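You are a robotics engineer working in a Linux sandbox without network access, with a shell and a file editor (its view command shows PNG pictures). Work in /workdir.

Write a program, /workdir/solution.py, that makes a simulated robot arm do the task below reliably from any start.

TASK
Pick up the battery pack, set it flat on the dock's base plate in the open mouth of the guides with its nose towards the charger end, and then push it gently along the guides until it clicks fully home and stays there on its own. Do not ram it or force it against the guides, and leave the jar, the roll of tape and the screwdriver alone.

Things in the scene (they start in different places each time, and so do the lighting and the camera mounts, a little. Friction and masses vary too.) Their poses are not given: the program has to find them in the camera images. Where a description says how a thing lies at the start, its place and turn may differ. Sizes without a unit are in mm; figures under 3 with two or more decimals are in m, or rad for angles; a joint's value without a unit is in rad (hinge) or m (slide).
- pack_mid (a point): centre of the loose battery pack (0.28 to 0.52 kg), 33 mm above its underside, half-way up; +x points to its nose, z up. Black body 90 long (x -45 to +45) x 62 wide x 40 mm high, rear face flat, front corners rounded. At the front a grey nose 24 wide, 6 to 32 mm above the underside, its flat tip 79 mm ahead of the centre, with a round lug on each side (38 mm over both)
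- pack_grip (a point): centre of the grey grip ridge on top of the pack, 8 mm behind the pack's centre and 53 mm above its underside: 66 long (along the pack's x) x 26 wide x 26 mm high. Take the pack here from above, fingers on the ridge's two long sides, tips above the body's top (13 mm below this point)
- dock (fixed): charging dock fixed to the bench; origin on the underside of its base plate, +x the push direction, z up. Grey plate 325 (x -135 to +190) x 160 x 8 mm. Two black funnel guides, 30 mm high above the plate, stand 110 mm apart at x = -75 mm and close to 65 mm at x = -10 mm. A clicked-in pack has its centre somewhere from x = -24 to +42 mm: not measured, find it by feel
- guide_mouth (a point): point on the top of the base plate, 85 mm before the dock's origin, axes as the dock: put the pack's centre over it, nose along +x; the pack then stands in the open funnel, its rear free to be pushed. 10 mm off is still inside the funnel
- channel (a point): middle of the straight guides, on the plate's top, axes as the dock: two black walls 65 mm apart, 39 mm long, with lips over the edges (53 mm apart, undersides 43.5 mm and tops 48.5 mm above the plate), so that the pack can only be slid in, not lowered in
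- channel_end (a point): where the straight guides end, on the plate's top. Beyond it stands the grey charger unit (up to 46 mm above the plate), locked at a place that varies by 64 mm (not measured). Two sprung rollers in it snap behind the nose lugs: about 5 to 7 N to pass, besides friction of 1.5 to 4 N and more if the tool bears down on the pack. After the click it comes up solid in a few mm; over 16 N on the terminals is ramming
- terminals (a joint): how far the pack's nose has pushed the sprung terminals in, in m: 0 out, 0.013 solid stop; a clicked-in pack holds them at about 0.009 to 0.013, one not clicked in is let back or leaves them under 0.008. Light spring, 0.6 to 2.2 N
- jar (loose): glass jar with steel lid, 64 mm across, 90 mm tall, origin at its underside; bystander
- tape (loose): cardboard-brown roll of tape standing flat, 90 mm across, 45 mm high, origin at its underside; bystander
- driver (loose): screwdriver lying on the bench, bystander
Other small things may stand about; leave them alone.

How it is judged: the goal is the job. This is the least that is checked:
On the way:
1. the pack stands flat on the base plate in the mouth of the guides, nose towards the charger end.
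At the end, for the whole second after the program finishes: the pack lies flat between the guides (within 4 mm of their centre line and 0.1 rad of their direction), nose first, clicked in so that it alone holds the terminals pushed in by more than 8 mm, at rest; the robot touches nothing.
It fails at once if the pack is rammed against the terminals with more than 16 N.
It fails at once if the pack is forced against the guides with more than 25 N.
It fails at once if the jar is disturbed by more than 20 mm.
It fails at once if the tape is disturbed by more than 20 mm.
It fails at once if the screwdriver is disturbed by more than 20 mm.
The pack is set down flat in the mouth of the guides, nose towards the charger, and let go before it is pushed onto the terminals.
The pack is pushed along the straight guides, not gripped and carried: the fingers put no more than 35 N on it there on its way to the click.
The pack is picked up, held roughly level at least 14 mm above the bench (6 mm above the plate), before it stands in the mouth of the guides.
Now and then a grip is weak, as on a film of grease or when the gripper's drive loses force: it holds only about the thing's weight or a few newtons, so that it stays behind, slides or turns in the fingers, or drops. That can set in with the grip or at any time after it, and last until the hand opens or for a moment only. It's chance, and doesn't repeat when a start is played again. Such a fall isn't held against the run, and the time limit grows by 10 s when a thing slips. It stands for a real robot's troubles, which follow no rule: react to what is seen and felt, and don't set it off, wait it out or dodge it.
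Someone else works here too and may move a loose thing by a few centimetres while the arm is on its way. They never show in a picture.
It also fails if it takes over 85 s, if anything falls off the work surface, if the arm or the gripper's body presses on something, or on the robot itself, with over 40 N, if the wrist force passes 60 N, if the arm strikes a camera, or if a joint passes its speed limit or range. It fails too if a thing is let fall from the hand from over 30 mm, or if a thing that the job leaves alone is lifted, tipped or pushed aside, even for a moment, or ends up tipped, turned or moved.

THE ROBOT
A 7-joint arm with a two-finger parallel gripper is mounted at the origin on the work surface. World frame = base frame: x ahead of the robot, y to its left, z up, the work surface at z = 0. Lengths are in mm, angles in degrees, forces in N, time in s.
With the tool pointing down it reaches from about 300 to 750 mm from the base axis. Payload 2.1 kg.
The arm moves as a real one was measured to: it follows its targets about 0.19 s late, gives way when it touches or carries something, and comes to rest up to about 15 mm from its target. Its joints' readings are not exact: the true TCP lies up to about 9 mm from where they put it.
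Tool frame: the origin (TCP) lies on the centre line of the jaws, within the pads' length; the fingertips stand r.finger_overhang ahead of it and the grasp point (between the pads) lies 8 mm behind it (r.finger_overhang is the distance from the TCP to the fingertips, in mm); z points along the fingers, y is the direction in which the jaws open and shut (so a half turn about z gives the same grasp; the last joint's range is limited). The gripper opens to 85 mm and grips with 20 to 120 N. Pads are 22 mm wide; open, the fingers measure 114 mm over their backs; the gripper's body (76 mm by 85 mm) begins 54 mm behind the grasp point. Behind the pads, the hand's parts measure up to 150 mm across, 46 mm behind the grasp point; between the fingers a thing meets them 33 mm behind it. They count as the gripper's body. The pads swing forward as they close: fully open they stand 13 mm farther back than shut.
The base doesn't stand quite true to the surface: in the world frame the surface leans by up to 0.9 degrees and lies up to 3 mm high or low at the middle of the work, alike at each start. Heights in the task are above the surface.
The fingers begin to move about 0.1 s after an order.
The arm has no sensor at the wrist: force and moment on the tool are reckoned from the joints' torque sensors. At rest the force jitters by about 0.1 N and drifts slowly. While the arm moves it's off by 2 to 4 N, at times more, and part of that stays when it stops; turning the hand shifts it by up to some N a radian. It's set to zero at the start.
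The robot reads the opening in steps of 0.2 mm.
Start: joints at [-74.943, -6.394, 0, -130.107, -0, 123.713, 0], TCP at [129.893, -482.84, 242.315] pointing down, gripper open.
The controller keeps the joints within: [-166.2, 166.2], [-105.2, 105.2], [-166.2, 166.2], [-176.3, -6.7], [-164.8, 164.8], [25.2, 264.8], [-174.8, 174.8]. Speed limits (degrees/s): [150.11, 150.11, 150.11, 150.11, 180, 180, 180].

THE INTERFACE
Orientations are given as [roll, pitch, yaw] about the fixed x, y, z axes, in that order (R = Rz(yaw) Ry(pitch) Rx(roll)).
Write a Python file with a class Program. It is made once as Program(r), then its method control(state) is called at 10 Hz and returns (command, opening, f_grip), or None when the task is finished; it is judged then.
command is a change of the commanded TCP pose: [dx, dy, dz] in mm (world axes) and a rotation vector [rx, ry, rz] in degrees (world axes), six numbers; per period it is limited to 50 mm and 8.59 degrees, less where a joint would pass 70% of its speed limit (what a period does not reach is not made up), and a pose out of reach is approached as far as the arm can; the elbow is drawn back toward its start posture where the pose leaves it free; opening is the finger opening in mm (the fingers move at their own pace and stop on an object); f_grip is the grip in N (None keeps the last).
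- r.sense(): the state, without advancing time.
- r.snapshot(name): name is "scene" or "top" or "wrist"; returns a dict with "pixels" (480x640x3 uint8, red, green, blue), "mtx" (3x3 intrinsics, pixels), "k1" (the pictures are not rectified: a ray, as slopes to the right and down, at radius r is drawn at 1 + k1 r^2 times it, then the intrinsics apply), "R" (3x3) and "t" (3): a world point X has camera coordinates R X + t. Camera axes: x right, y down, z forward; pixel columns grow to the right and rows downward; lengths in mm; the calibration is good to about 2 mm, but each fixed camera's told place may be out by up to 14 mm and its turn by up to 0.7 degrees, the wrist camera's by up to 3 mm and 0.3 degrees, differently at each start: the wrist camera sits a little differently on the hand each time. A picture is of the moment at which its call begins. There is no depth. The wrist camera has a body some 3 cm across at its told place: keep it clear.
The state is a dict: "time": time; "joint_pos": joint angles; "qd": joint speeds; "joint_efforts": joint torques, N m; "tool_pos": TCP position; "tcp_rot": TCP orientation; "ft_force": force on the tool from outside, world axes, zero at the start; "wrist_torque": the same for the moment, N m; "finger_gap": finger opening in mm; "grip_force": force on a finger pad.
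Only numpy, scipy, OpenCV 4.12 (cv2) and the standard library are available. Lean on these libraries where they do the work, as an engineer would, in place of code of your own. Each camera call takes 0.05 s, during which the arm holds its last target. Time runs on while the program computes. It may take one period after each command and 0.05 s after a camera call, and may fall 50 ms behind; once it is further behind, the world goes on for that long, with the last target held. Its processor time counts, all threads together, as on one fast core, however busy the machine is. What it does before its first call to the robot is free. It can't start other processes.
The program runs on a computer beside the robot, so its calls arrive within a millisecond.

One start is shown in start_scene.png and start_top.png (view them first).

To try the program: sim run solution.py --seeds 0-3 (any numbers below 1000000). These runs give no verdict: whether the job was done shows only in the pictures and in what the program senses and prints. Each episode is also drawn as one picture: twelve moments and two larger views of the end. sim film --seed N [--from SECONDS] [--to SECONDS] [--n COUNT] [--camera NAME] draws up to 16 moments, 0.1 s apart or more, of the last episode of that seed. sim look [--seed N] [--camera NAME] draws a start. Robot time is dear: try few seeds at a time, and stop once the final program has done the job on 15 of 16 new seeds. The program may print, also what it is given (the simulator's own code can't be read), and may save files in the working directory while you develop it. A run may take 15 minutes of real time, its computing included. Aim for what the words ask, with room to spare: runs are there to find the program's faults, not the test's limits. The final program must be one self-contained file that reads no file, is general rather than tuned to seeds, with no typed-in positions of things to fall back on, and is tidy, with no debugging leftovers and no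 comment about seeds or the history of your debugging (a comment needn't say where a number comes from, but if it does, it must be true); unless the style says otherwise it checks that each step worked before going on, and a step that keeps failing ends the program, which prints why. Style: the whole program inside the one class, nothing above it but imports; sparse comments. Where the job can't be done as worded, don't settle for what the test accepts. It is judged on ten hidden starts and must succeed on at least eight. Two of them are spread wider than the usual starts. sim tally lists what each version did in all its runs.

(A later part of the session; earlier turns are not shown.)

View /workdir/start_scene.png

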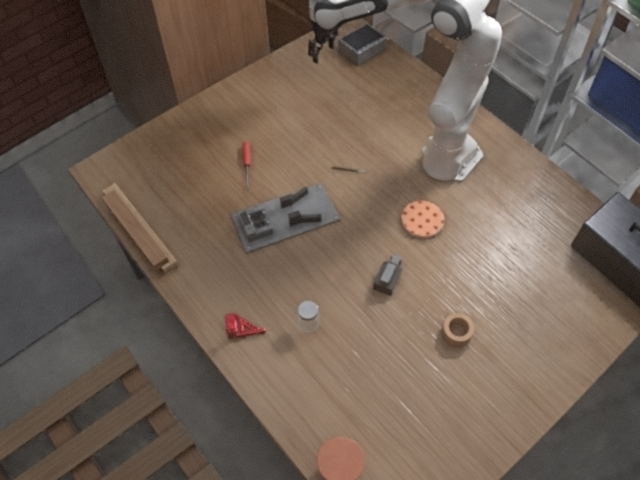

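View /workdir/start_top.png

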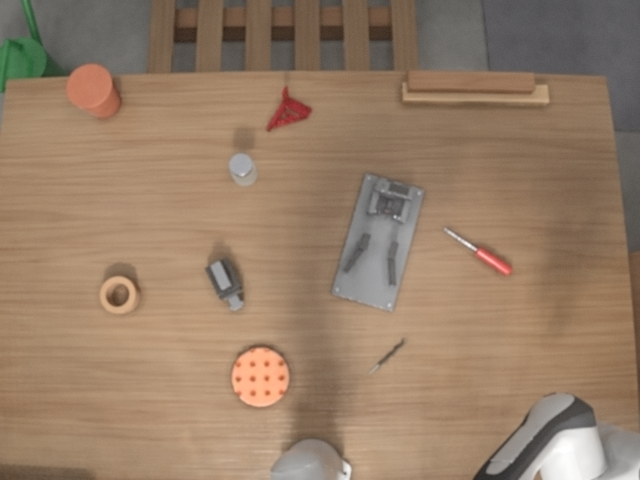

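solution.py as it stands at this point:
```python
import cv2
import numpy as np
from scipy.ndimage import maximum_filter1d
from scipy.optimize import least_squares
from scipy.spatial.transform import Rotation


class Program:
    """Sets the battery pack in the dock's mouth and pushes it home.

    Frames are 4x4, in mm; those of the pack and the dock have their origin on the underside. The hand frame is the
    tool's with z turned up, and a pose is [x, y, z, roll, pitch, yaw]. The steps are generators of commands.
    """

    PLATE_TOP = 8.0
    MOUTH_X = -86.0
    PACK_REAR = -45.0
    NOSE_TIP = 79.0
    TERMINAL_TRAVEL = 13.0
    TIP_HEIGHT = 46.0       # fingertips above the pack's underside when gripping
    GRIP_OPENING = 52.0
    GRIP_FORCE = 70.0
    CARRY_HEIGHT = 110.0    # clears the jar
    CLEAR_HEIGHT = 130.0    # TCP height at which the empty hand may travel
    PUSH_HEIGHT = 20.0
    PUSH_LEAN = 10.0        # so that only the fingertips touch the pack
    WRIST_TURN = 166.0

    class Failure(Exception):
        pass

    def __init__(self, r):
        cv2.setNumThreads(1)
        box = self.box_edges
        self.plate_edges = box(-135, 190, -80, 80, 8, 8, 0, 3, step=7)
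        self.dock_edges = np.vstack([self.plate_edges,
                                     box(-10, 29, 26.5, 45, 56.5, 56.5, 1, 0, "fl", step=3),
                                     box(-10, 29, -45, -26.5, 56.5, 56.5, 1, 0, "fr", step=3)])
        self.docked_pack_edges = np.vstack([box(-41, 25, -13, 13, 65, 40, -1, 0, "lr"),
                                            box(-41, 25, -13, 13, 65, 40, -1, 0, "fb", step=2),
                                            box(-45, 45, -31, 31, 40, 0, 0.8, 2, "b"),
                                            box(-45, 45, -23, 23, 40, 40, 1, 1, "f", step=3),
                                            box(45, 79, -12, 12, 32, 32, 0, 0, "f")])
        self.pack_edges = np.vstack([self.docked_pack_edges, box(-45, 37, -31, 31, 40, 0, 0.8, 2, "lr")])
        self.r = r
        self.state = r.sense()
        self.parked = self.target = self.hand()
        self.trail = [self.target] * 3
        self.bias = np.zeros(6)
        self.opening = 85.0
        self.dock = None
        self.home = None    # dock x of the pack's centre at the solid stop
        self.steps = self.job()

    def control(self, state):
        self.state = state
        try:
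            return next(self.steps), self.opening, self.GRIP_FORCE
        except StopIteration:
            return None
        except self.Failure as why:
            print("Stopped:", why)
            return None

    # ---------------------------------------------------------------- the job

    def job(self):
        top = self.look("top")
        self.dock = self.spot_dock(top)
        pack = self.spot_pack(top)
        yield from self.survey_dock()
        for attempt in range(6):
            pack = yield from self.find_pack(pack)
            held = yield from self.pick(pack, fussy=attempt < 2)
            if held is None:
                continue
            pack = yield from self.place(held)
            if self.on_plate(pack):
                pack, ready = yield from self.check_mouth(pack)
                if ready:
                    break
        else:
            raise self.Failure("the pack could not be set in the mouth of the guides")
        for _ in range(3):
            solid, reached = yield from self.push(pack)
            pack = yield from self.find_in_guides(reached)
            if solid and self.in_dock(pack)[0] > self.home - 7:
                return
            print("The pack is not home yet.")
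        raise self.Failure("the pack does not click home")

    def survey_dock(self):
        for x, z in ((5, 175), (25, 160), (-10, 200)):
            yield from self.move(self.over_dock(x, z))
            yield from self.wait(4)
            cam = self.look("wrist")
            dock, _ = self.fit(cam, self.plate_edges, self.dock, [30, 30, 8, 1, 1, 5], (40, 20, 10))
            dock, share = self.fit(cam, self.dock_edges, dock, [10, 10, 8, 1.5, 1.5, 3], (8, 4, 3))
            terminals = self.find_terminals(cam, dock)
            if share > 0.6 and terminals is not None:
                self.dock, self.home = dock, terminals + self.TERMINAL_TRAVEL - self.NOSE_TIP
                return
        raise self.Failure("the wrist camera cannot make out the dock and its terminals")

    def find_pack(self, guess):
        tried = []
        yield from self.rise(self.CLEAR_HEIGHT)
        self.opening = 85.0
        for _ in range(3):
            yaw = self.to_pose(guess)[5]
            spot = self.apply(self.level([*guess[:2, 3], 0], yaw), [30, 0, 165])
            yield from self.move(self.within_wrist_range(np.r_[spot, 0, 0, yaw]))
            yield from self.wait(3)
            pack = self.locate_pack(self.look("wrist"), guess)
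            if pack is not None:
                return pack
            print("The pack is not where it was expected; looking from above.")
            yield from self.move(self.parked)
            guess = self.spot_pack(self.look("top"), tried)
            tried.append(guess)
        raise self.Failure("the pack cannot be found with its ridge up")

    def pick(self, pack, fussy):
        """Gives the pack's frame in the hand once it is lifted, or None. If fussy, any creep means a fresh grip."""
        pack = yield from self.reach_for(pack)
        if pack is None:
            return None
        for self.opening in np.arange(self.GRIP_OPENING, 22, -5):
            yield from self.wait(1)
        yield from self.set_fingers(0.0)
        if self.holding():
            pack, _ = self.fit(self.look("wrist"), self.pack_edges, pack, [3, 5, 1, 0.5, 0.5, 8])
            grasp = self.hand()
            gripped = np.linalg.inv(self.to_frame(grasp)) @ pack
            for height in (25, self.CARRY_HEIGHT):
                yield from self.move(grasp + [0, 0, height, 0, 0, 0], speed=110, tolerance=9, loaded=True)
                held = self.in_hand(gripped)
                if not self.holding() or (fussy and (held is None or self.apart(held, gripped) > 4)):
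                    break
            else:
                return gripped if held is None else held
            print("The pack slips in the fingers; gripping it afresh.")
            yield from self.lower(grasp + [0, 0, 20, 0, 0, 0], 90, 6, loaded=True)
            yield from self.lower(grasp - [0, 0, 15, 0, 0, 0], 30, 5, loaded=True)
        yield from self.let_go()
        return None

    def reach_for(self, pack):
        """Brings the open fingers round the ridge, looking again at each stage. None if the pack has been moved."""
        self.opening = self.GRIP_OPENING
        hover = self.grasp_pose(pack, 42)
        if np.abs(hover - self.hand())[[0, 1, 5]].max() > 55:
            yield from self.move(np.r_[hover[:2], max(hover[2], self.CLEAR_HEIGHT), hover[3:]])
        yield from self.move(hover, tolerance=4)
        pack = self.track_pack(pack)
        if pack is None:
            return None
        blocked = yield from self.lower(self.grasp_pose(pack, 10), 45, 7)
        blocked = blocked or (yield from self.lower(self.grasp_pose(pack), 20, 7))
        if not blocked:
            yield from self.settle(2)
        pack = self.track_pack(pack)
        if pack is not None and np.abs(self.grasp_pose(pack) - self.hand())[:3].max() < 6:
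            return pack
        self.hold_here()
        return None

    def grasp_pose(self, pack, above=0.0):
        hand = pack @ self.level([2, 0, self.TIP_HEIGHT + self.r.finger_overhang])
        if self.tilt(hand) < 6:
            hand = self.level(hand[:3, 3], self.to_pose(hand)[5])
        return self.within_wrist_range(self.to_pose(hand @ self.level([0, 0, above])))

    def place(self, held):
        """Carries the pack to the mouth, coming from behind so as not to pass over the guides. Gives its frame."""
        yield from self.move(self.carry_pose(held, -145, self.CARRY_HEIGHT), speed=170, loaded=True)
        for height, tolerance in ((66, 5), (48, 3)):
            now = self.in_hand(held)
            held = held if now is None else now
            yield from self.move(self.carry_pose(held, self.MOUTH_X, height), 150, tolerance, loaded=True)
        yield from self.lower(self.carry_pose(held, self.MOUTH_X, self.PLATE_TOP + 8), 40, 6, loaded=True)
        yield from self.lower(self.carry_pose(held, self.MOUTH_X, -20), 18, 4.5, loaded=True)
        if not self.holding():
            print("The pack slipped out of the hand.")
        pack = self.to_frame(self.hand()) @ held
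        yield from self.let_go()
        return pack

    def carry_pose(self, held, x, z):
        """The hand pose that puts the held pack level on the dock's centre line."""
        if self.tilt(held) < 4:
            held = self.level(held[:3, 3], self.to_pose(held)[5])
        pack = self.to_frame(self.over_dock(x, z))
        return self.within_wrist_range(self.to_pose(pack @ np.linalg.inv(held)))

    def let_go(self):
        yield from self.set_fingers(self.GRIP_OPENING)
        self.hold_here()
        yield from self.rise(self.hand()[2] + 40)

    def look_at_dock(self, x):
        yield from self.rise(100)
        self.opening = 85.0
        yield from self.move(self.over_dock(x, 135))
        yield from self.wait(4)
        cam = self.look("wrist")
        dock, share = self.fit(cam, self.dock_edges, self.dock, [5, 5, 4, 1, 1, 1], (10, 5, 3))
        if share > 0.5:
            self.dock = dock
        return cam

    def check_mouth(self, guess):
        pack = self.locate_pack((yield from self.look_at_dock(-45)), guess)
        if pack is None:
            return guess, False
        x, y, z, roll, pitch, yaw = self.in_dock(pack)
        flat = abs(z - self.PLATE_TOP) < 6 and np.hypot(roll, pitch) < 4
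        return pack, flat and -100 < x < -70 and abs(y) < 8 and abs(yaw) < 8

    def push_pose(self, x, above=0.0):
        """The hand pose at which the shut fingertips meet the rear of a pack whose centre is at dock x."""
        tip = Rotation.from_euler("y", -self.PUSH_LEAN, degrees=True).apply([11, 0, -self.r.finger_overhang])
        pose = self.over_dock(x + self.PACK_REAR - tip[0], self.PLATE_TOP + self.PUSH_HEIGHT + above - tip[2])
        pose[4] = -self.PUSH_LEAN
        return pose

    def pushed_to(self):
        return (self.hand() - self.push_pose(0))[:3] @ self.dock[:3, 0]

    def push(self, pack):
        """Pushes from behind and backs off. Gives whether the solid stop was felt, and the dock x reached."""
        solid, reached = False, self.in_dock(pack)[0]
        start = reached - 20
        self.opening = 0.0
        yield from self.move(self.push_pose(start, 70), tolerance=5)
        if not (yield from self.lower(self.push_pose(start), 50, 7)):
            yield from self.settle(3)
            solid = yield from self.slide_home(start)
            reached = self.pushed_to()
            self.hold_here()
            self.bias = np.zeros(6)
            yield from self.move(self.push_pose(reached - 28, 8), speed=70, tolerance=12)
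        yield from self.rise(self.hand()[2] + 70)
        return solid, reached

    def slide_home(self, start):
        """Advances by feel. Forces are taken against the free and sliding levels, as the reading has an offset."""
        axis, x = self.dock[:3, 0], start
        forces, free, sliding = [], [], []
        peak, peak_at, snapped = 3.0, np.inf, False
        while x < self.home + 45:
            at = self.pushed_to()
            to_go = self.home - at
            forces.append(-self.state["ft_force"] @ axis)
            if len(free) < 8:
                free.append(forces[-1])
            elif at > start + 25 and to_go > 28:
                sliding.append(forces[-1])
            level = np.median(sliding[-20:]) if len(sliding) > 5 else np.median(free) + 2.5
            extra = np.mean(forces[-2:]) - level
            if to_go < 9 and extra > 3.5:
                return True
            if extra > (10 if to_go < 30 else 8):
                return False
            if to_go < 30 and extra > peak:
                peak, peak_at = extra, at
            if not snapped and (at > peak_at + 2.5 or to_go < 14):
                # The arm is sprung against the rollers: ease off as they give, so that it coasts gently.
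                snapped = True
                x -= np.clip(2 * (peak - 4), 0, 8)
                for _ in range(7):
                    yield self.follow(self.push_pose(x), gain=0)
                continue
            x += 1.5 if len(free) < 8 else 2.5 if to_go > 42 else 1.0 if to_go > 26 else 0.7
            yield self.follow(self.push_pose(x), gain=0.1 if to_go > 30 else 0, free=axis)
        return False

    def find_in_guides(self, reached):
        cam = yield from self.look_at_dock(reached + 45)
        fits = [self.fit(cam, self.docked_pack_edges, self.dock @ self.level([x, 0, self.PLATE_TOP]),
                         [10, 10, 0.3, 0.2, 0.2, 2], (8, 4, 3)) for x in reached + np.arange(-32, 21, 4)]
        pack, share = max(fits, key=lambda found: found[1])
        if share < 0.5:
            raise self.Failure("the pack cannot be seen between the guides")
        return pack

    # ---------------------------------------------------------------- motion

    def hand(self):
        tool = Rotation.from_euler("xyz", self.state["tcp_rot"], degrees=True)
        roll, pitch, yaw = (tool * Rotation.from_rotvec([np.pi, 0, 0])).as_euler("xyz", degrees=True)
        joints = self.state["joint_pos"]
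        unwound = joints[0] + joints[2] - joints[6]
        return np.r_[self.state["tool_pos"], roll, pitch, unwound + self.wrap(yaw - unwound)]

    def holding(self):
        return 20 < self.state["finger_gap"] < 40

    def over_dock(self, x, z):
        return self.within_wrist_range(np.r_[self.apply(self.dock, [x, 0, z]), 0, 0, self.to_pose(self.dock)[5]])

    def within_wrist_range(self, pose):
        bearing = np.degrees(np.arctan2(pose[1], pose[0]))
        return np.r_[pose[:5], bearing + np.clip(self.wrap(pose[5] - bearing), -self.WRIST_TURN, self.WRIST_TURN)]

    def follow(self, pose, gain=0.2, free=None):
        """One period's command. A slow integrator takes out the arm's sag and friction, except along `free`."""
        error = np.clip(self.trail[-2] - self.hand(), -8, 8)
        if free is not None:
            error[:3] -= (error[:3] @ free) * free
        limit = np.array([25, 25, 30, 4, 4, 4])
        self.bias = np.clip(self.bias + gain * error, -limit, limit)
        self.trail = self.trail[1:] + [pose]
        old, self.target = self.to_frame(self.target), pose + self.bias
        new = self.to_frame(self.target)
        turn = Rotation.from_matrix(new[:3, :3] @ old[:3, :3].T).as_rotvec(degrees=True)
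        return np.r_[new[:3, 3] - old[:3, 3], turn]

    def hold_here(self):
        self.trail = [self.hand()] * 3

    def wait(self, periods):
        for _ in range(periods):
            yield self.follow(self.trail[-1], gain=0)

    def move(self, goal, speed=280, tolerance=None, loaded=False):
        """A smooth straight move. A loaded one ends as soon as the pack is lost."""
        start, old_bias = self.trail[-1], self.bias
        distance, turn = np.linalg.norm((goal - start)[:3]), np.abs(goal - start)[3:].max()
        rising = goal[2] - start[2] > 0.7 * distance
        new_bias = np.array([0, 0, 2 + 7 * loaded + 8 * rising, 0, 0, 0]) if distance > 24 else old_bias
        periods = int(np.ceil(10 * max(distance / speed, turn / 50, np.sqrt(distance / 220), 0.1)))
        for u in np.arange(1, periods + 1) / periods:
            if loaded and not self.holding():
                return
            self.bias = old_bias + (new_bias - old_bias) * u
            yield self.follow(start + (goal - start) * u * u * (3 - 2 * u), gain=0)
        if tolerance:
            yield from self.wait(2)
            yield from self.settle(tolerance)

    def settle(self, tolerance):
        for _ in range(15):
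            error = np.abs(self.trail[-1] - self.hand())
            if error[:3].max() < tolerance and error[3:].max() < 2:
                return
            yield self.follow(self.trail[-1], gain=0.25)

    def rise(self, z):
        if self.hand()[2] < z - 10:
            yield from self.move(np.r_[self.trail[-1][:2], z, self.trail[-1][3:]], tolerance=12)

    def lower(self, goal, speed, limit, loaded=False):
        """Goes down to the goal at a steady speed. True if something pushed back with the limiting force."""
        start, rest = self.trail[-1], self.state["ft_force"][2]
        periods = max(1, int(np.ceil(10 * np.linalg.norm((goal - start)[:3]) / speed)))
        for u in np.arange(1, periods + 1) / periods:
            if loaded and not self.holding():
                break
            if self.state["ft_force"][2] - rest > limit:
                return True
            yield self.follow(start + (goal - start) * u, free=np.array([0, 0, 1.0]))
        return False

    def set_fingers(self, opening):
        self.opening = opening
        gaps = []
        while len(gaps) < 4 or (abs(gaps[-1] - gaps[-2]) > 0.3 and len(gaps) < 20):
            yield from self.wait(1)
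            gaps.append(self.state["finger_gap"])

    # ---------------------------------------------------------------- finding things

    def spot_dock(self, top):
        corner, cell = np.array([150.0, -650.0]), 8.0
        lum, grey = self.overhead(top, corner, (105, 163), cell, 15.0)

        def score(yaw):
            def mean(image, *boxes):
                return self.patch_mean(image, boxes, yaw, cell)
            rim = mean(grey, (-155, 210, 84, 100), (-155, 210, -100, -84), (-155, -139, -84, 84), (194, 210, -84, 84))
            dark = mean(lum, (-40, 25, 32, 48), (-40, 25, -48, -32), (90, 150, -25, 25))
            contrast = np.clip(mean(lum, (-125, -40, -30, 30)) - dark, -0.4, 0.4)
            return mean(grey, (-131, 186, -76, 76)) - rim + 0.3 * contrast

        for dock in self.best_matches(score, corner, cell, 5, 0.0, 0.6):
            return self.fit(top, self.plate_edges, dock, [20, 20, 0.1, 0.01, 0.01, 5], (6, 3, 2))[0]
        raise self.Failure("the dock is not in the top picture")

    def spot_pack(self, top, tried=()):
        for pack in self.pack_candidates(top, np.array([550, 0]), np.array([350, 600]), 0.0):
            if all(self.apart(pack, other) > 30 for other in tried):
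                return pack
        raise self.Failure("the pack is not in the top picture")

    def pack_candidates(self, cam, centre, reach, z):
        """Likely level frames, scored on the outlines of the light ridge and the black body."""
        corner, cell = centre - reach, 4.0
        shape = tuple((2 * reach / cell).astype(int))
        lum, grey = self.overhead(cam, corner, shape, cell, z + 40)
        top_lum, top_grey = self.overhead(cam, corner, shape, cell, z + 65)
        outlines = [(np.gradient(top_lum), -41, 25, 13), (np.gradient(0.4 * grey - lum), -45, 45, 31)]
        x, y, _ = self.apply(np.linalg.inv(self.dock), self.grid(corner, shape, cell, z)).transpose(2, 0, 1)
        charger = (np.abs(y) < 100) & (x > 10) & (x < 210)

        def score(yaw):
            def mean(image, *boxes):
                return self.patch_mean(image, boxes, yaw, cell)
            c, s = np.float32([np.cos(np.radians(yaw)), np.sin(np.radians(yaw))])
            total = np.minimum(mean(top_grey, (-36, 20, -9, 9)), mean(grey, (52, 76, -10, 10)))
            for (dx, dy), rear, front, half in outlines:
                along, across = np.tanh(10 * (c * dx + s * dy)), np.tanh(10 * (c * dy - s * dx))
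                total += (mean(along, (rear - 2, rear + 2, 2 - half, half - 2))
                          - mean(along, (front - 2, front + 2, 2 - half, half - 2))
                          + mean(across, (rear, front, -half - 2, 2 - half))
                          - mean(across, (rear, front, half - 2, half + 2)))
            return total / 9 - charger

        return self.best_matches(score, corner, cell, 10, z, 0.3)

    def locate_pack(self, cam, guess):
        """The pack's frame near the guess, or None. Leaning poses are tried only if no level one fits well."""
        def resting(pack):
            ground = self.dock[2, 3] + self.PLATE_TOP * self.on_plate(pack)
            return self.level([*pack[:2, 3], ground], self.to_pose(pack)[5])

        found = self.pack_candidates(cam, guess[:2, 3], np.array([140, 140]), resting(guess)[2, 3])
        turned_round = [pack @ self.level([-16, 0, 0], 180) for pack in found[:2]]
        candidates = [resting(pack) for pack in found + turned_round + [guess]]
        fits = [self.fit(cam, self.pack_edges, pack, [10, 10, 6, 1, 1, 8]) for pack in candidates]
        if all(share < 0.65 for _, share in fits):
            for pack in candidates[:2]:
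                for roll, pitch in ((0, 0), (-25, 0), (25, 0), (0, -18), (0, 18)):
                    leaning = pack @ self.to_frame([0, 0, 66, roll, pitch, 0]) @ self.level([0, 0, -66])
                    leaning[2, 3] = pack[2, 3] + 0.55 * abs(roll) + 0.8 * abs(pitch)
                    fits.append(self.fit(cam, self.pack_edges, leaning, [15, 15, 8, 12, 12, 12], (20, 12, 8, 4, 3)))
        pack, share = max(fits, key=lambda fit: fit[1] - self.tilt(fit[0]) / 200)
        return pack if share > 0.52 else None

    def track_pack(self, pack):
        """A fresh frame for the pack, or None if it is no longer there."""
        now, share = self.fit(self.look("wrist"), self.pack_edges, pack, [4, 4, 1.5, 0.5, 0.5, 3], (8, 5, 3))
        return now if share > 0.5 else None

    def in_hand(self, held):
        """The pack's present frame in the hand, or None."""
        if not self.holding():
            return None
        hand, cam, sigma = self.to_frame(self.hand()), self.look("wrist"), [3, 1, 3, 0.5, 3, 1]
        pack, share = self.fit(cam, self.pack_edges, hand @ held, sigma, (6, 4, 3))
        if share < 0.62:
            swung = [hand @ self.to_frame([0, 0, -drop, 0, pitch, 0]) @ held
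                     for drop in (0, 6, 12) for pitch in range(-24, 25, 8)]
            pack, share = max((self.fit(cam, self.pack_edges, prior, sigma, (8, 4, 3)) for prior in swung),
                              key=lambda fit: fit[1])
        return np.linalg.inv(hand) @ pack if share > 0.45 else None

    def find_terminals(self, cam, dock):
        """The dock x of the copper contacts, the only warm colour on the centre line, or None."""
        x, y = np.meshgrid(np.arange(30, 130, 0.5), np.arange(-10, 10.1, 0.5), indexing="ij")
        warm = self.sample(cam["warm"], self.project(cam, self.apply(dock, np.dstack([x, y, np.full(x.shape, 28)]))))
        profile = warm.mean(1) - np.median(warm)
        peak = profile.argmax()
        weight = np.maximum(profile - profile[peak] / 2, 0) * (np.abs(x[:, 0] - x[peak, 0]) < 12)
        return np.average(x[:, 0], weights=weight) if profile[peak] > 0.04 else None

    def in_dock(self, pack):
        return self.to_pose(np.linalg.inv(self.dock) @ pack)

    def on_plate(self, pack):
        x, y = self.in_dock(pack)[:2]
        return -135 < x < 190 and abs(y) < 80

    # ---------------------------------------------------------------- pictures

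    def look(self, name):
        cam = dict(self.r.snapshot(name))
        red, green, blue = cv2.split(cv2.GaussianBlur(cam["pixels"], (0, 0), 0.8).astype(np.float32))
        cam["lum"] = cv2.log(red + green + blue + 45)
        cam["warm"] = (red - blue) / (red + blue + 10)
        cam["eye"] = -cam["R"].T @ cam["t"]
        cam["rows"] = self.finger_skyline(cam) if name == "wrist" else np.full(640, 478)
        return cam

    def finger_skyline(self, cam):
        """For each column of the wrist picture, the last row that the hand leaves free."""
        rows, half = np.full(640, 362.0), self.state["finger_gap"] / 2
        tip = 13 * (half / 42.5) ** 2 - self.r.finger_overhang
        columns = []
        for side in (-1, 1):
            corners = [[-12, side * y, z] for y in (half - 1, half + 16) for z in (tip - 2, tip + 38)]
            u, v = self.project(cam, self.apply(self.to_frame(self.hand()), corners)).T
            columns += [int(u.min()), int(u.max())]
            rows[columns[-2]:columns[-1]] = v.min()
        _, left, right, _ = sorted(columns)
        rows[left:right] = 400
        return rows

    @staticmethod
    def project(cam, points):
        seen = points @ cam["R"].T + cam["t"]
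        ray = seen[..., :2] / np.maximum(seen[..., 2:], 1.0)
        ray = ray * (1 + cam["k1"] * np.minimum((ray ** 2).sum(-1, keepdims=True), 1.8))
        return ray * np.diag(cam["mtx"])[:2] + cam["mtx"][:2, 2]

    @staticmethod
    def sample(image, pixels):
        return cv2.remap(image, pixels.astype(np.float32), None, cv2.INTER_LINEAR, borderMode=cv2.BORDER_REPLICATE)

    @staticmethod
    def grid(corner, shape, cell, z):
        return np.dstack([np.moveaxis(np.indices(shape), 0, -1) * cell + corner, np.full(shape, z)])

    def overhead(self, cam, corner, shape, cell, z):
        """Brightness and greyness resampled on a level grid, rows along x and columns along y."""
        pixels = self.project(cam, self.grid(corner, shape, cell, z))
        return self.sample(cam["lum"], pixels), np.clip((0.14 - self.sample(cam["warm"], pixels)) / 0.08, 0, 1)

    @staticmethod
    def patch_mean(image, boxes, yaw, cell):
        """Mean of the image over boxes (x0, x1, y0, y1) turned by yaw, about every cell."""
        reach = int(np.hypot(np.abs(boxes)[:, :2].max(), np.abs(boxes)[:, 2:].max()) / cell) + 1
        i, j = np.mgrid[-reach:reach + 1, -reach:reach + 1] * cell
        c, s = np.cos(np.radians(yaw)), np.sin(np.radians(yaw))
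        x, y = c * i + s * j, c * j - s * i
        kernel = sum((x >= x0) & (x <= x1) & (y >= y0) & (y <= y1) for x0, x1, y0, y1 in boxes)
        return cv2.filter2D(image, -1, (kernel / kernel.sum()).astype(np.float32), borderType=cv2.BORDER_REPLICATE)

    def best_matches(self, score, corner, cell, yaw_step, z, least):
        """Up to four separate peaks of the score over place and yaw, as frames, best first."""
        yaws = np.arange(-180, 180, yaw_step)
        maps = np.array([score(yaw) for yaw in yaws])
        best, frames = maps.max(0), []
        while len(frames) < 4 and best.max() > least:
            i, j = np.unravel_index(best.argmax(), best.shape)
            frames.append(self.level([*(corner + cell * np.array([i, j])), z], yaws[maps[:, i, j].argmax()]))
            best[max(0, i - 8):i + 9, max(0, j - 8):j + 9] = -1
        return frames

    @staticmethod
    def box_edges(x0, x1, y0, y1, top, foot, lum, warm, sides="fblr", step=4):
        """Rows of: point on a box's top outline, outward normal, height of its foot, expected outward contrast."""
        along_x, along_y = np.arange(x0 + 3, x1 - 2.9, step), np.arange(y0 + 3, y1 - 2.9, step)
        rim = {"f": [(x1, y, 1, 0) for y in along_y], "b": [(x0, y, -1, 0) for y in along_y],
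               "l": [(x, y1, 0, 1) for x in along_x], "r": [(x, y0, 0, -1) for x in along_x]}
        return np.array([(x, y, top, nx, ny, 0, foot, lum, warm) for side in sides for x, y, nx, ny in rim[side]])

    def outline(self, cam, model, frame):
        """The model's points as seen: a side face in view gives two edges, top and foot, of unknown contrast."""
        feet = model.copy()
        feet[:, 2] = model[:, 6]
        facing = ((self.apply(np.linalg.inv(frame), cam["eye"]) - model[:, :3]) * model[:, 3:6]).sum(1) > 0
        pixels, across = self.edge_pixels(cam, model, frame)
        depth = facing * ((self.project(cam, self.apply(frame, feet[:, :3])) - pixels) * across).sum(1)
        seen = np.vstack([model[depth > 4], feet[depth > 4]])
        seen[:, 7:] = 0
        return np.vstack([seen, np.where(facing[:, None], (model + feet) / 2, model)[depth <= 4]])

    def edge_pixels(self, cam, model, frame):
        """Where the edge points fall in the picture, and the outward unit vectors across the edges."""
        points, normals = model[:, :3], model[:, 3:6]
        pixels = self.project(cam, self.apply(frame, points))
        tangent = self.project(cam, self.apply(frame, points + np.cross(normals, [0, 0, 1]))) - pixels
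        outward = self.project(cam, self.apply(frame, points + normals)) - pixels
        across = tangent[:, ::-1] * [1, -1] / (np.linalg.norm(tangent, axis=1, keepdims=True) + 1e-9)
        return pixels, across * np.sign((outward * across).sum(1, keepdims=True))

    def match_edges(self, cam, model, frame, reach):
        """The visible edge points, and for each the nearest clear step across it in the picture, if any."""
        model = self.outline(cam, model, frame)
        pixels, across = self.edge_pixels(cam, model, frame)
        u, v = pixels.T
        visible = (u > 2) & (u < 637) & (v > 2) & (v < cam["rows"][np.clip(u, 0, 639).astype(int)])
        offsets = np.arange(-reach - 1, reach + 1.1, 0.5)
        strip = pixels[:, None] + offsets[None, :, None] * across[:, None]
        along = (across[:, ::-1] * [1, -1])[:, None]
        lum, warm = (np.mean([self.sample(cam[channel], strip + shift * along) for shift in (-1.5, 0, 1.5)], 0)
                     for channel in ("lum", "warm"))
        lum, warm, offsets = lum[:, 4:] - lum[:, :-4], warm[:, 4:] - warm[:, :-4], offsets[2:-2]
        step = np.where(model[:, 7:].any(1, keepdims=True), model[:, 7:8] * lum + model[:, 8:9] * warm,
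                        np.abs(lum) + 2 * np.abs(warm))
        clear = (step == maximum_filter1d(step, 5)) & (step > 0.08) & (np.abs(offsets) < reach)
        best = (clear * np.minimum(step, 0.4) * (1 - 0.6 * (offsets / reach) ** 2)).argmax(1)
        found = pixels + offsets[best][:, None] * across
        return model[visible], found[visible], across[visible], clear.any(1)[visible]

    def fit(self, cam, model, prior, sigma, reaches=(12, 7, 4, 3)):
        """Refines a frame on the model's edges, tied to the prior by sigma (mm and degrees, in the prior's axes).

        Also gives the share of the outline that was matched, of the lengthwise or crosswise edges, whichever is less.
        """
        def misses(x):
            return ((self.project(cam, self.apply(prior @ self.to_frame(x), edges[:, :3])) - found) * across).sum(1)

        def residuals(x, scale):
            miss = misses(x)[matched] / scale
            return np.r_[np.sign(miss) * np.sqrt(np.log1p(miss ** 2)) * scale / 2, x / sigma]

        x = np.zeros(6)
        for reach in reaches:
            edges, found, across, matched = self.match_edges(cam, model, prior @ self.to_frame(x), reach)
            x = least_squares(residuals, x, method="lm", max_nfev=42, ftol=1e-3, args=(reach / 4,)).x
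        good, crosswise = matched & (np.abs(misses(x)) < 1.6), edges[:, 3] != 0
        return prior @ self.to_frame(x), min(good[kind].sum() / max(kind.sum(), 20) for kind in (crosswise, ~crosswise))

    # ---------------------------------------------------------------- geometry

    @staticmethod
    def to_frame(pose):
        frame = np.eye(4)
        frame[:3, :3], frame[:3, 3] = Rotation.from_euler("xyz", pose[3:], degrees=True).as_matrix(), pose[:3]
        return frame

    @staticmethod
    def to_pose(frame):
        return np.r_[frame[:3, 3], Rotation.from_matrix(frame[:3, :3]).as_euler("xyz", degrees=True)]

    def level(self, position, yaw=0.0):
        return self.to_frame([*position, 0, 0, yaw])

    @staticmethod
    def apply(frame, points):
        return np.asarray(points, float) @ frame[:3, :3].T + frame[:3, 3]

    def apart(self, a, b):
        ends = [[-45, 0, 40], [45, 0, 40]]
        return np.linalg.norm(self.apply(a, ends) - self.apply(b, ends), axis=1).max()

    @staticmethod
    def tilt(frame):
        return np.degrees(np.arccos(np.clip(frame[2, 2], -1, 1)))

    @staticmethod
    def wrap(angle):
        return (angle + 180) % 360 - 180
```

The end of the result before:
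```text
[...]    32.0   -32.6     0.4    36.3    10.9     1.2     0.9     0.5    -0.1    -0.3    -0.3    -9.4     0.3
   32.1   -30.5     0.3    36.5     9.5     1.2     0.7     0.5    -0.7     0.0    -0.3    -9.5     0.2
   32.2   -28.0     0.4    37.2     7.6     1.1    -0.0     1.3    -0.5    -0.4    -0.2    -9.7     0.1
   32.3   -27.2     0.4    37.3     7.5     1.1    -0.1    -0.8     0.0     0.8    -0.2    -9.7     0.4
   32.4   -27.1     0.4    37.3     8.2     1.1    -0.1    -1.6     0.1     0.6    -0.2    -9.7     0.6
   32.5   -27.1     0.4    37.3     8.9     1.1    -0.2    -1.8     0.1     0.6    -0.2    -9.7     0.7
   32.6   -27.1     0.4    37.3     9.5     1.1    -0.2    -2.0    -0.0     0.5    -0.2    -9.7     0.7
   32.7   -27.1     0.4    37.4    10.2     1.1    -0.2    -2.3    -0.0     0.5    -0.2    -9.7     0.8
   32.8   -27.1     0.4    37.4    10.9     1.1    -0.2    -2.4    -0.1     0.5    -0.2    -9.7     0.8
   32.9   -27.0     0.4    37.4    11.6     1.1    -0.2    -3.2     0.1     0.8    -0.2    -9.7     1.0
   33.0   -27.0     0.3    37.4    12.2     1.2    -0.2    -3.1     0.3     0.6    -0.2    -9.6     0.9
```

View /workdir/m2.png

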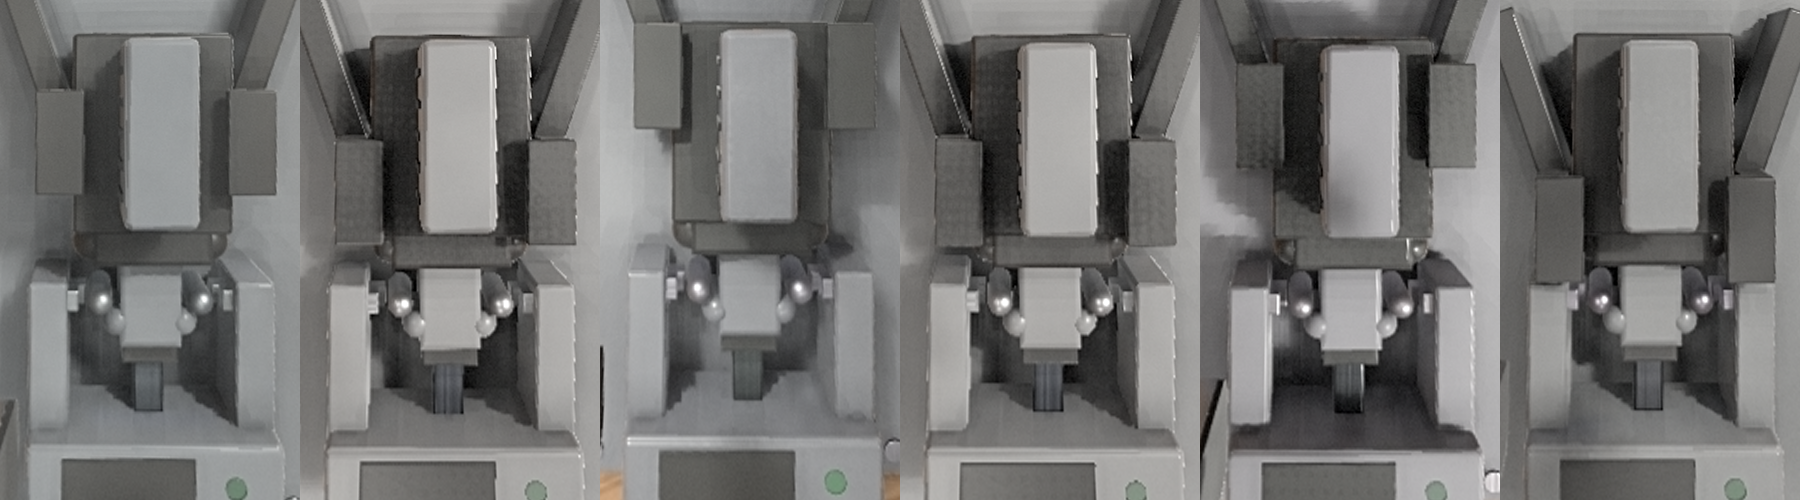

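```bash
cd /workdir; python3 - <<'E'
s=open('solution.py').read()
def rep(a,b,new):
    global s
    i=s.index(a); j=s.index(b,i); s=s[:i]+new+s[j:]
def sub(a,b):
    global s
    assert a in s,a
    s=s.replace(a,b)
sub("peak, peak_at, snapped = 3.0, np.inf, False","peak, peak_at, snapped = 3.0, None, False")
rep("            if to_go < 9 and extra > 3.5:","                # The arm is sprung",'''            past_rollers = to_go < 3 or (to_go < 10 and (peak_at is None or at > peak_at + 13))
            if extra > (3.5 if past_rollers else 10 if to_go < 30 else 8):
                return past_rollers
            if not snapped and 12 < to_go < 28 and extra > peak:
                peak, peak_at = extra, at
            if not snapped and peak_at is not None and at > peak_at + 2.5:
''')
sub("def look_at_dock(self, x):","def look_at_dock(self, x, z):")
sub("self.over_dock(x, 135)","self.over_dock(x, z)")
sub("look_at_dock(-45)","look_at_dock(-45, 135)")
sub("look_at_dock(reached + 45)","look_at_dock(5, 175)")
sub('''            pack, share = max((self.fit(cam, self.pack_edges, prior, sigma, (8, 4, 3)) for prior in swung),
                              key=lambda fit: fit[1])
''','''            best = max((self.fit(cam, self.pack_edges, prior, sigma, (8, 4, 3)) for prior in swung),
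                       key=lambda fit: fit[1])
            if best[1] > share + 0.2:
                pack, share = best
''')
sub("if share > 0.45 else None","if share > 0.42 else None")
open('solution.py','w').write(s)
E
cat > drop_tail.py <<'E'

Dbg = Program
class Program(Dbg):
    t0 = None; dropped = 0
    def control(s, st):
        out = Dbg.control(s, st)
        if out is not None and s.phase == 'place' and s.dropped < 4:
            y = s.in_dock(s.to_frame(s.hand()))[1]
            if s.dropped or y < DROP_Y:
                if not s.dropped: print('DROP at', s.in_dock(s.to_frame(s.hand())))
                s.dropped += 1
                if s.dropped < 3: return out[0], 34.0, out[2]
        return out
E
(cat solution.py dbg_tail.py; echo DROP_Y=85; cat drop_tail.py) > drop.py; sim run drop.py --seeds 6-8
```

```text
seed 6: ran (50.13 s, 2.13 s of it while the program computed)
  peaks (forces smoothed over 0.04 s; joint_speed as a share of its limit): {'wrist_N': 7.77, 'joint_speed': 0.39}
  printed:
    DROP at [-171.8   73.8  172.8    2.     1.8   39.5]
    The pack slipped out of the hand.
    run 1799215812063 ['31.7 RES mouth [-85.6  -3.6   8.3  -0.1  -0.2  -0.3] True', '46.0 RES slide True to_go 0.4', '48.6 RES end [20.7  0.6  7.9  0.  -0.   0.4] rel home -2.1 (home 22.7)']
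seed 7: ran (43.95 s, 6.7 s of it while the program computed)
  peaks (forces smoothed over 0.04 s; joint_speed as a share of its limit): {'wrist_N': 5.26, 'joint_speed': 0.52}
  printed:
    DROP at [-119.8   82.9  167.9    3.     0.5   97.4]
    The pack slipped out of the hand.
    The pack is not where it was expected; looking from above.
    The pack is not where it was expected; looking from above.
    The pack is not where it was expected; looking from above.
    Stopped: the pack cannot be found with its ridge up
    run 1799215809656 ['20.0 RES mouth [-127.9   48.7  117.7    1.9    1.9   62. ] False']
seed 8: ran (45.68 s, 1.98 s of it while the program computed)
  peaks (forces smoothed over 0.04 s; joint_speed as a share of its limit): {'wrist_N': 8.2, 'joint_speed': 0.44}; upsets: ['pack was moved 16 mm at 5.5 s']
  printed:
    DROP at [-175.6   71.1  170.7    0.2    0.3   39.1]
    The pack slipped out of the hand.
    run 1799215812495 ['29.3 RES mouth [-83.5  -1.8   7.3   0.4  -0.4  -0.8] True', '41.5 RES slide True to_go 0.5', '44.2 RES end [-17.9  -0.4   8.    0.   -0.1   0.2] rel home -2.4 (home -15.5)']
seed 6 drawn, picture: /workdir/pics/film_15_6.png
seed 7 drawn, picture: /workdir/pics/film_15_7.png
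seed 8 drawn, picture: /workdir/pics/film_15_8.png
3 run
```

```bash
cd /workdir; python3 show.py 809656 | tail -12; python3 show.py 809656 z | grep -E ' (place|let_go) \[' | tail -42 | head -32
```

View /workdir/m1.png

```text
12.7   fit 5 128 [ 519.9  161.8   -1.7    0.5    1.  -175.5] 0.81 hand [ -1.8  -0.1 -55.6   0.2   0.8   0.6] dock [ -99.4  176.9    2.7   -0.5    0.  -157.8]
13.4   fit 6 128 [ 520.8  159.8   21.     0.8    0.9 -176.1] 0.84 hand [ -2.   -0.2 -55.5   0.2   0.9   0.5] dock [ -97.6  175.1   25.4   -0.2   -0.  -158.3]
14.4   fit 7 128 [ 521.8  157.8  113.7    1.1    1.  -176.2] 0.82 hand [ -1.9  -0.1 -55.6   0.2   0.8   0.6] dock [ -94.   172.6  118.     0.1    0.1 -158.4]
14.4 place [519.7 158.4 169.2   0.9   0.2 183.3] 24.633 [-0.6 -2.7 -4. ]
17.3 let_go [454.7  53.3 170.8   0.5   1.4  43.8] 5.796 [-2.3  0.1  0.8]
18.6 check_mouth [451.5  43.1 214.1  -0.2   0.6  30.7] 51.956999999999994 [-3.1 -0.8  0.2]
20.0   fit 8 172 [560.6 -35.8   0.3  -0.8  -0.9 -17.6] 0.85 hand [  53.9    2.8 -131.8   -0.1   -1.4   -1. ] dock [-0.6  1.2  0.9 -0.2  0.3  0.1]
20.0   fit 8 128 [ 540.9    7.7    0.1    9.8  -10.5 -175.1] 0.22 hand [  22.6   38.9 -131.8    9.4   -9.7 -158.4] dock [ -31.8   35.5    0.8    8.7  -11.  -157.3]
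20.0 RES mouth [-127.9   48.7  117.7    1.9    1.9   62. ] False
20.0 find_pack [509.8 -22.  132.5  -0.7   0.5 -16.6] 85.077 [-2.4  0.8  0.5]
22.2   fit 9 128 [354.1  86.4  32.2  20.4   5.   61.5] 0.43 hand [ -82.   100.9 -127.9   21.1    4.9   18.2] dock [-233.2   53.6   36.2   21.4    4.4   79.2]
29.7   fit 11 128 [357.3  96.9  15.8   0.2   0.3  59.5] 0.47 hand [ -24.3   -8.2 -149.1   -0.6    0.1    0.7] dock [-233.6   64.8   20.     1.2   -0.2   77.1]
17.3 let_go [454.7  53.3 170.8   0.5   1.4  43.8] 5.796 [-2.3  0.1  0.8]
14.4 place [519.7 158.4 169.2   0.9   0.2 183.3] [-1.9  3.1 -5.4] [-1.9  3.1 11.4] [-0.6 -2.7 -4. ] 24.6 71
14.6 place [519.1 158.4 169.7   0.9   0.1 183.3] [-1.7  2.4 -5.9] [-1.7  2.4 10.7] [-1.  -2.7 -4.9] 24.6 71
14.7 place [518.8 158.4 169.7   0.9   0.1 183.3] [-2.3  1.1 -5.8] [-2.3  1.1 10.6] [-0.9 -2.9 -5.4] 24.6 71
14.8 place [518.7 158.6 169.6   0.8   0.  183.2] [-3.2 -0.9 -5.8] [-3.2 -0.9 10.4] [-1.3 -3.1 -4.9] 24.6 71
14.9 place [518.6 158.6 169.6   0.7  -0.  182.5] [-4.5 -3.1 -5.8] [-4.5 -3.1 10.2] [-0.7 -3.7 -4.3] 24.6 71
15.0 place [518.4 157.7 169.2   0.7  -0.1 180.9] [-6.  -4.8 -5.4] [-6.  -4.8 10.4] [-1.  -2.4 -4.4] 24.6 71
15.1 place [518.  155.8 168.3   0.7  -0.2 178.6] [-7.4 -5.9 -4.6] [-7.4 -5.9 11. ] [-0.6 -1.7 -2.9] 24.6 71
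15.2 place [517.2 153.3 167.    0.7  -0.3 175.8] [-8.8 -6.8 -3.4] [-8.8 -6.8 12.1] [-1.  -2.2 -3.5] 24.6 71
15.3 place [516.3 150.4 165.6   0.8  -0.4 172.3] [-10.1  -7.5  -2. ] [-10.1  -7.5  13.3] [-0.4 -2.6 -3.9] 24.6 71
15.4 place [514.9 147.1 164.4   0.9  -0.6 168.4] [-11.2  -8.2  -0.8] [-11.2  -8.2  14.2] [-1.2 -2.7 -3.7] 24.6 71
15.5 place [513.  143.6 163.8   1.   -0.6 164. ] [-12.   -9.   -0.3] [-12.   -9.   14.5] [-0.5 -1.7 -3.6] 24.6 71
15.6 place [510.7 139.9 163.7   1.2  -0.7 159.1] [-12.4  -9.8  -0.3] [-12.4  -9.8  14.4] [-1.8 -1.8 -3.1] 24.6 71
15.7 place [507.9 135.8 163.9   1.3  -0.6 153.8] [-12.7 -10.5  -0.5] [-12.7 -10.5  13.9] [-2.1 -1.8 -4.1] 24.6 71
15.8 place [504.9 131.3 164.1   1.4  -0.6 148.2] [-12.7 -11.   -0.8] [-12.7 -11.   13.5] [-1.2 -1.1 -3.7] 24.6 71
15.9 place [501.7 126.6 164.3   1.6  -0.5 142.3] [-12.7 -11.4  -1. ] [-12.7 -11.4  13. ] [-1.5 -0.9 -3.6] 24.6 71
16.0 place [498.2 121.7 164.3   1.8  -0.4 136. ] [-12.5 -11.8  -1.2] [-12.5 -11.8  12.7] [-1.3 -1.9 -3.5] 24.6 71
16.1 place [494.6 116.9 164.3   1.9  -0.3 129.5] [-12.2 -12.4  -1.2] [-12.2 -12.4  12.4] [-2.7 -1.  -4.1] 24.6 71
16.2 place [490.8 112.1 164.3   2.1  -0.2 122.8] [-11.8 -13.1  -1.3] [-11.8 -13.1  12.2] [-1.5 -0.8 -4.6] 24.6 71
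16.3 place [486.9 107.3 164.4   2.2   0.  115.9] [-11.4 -13.8  -1.4] [-11.4 -13.8  11.9] [-2.7 -1.3 -3.9] 24.6 71
16.4 place [483.1 102.6 164.4   2.3   0.2 108.8] [-11.  -14.8  -1.5] [-11.  -14.8  11.6] [-1.6 -1.5 -3.5] 24.6 71
16.5 place [479.4  97.8 164.3   2.3   0.5 101.7] [-10.9 -15.6  -1.6] [-10.9 -15.6  11.3] [-2.8 -0.3 -4.1] 24.6 71
16.6 place [476.   92.5 164.2   2.2   0.7  94.4] [-10.9 -15.8  -1.5] [-10.9 -15.8  11.2] [-3.1 -1.1 -3.7] 24.6 71
16.7 place [472.5  86.8 164.1   2.1   1.   87. ] [-10.9 -15.7  -1.4] [-10.9 -15.7  11.1] [-2.6 -0.1 -4.8] 24.6 71
16.8 place [469.   81.  163.9   1.9   1.2  79.7] [-10.8 -15.4  -1.3] [-10.8 -15.4  11. ] [-2.1 -1.2 -3.7] 24.6 71
16.9 place [465.5  75.2 163.7   1.7   1.4  72.3] [-10.7 -15.1  -1.2] [-10.7 -15.1  10.9] [-2.6  0.2 -3.4] 24.6 71
17.0 place [463.1  69.8 165.    1.4   1.5  65. ] [-11.5 -14.9  -2.6] [-11.5 -14.9   9.4] [-2.2 -0.5 -0.5] 33.9 0
17.1 place [461.   64.4 168.    1.    1.4  57.8] [-12.7 -14.6  -5.6] [-12.7 -14.6   6.1] [-2.1 -0.1 -0.1] 33.9 0
17.2 place [458.1  58.9 170.1   0.7   1.4  50.7] [-12.8 -14.1  -7.8] [-12.8 -14.1   3.7] [-2.   1.2  0.2] 20.7 0
17.3 let_go [454.7  53.3 170.8   0.5   1.4  43.8] [-9.4 -8.5 -8.5] [-9.4 -8.5  3. ] [-2.3  0.1  0.8] 5.8 0
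17.4 let_go [451.2  47.9 170.5   0.3   1.4  37.2] [-5.9 -3.1 -8.3] [-5.9 -3.1  3.3] [-2.  -0.   0.3] 0.0 0
17.5 let_go [448.6  44.2 170.2   0.3   1.4  33.4] [-3.3  0.6 -7.9] [-3.3  0.6  3.6] [-1.9  0.1 -0.6] 13.2 0
```

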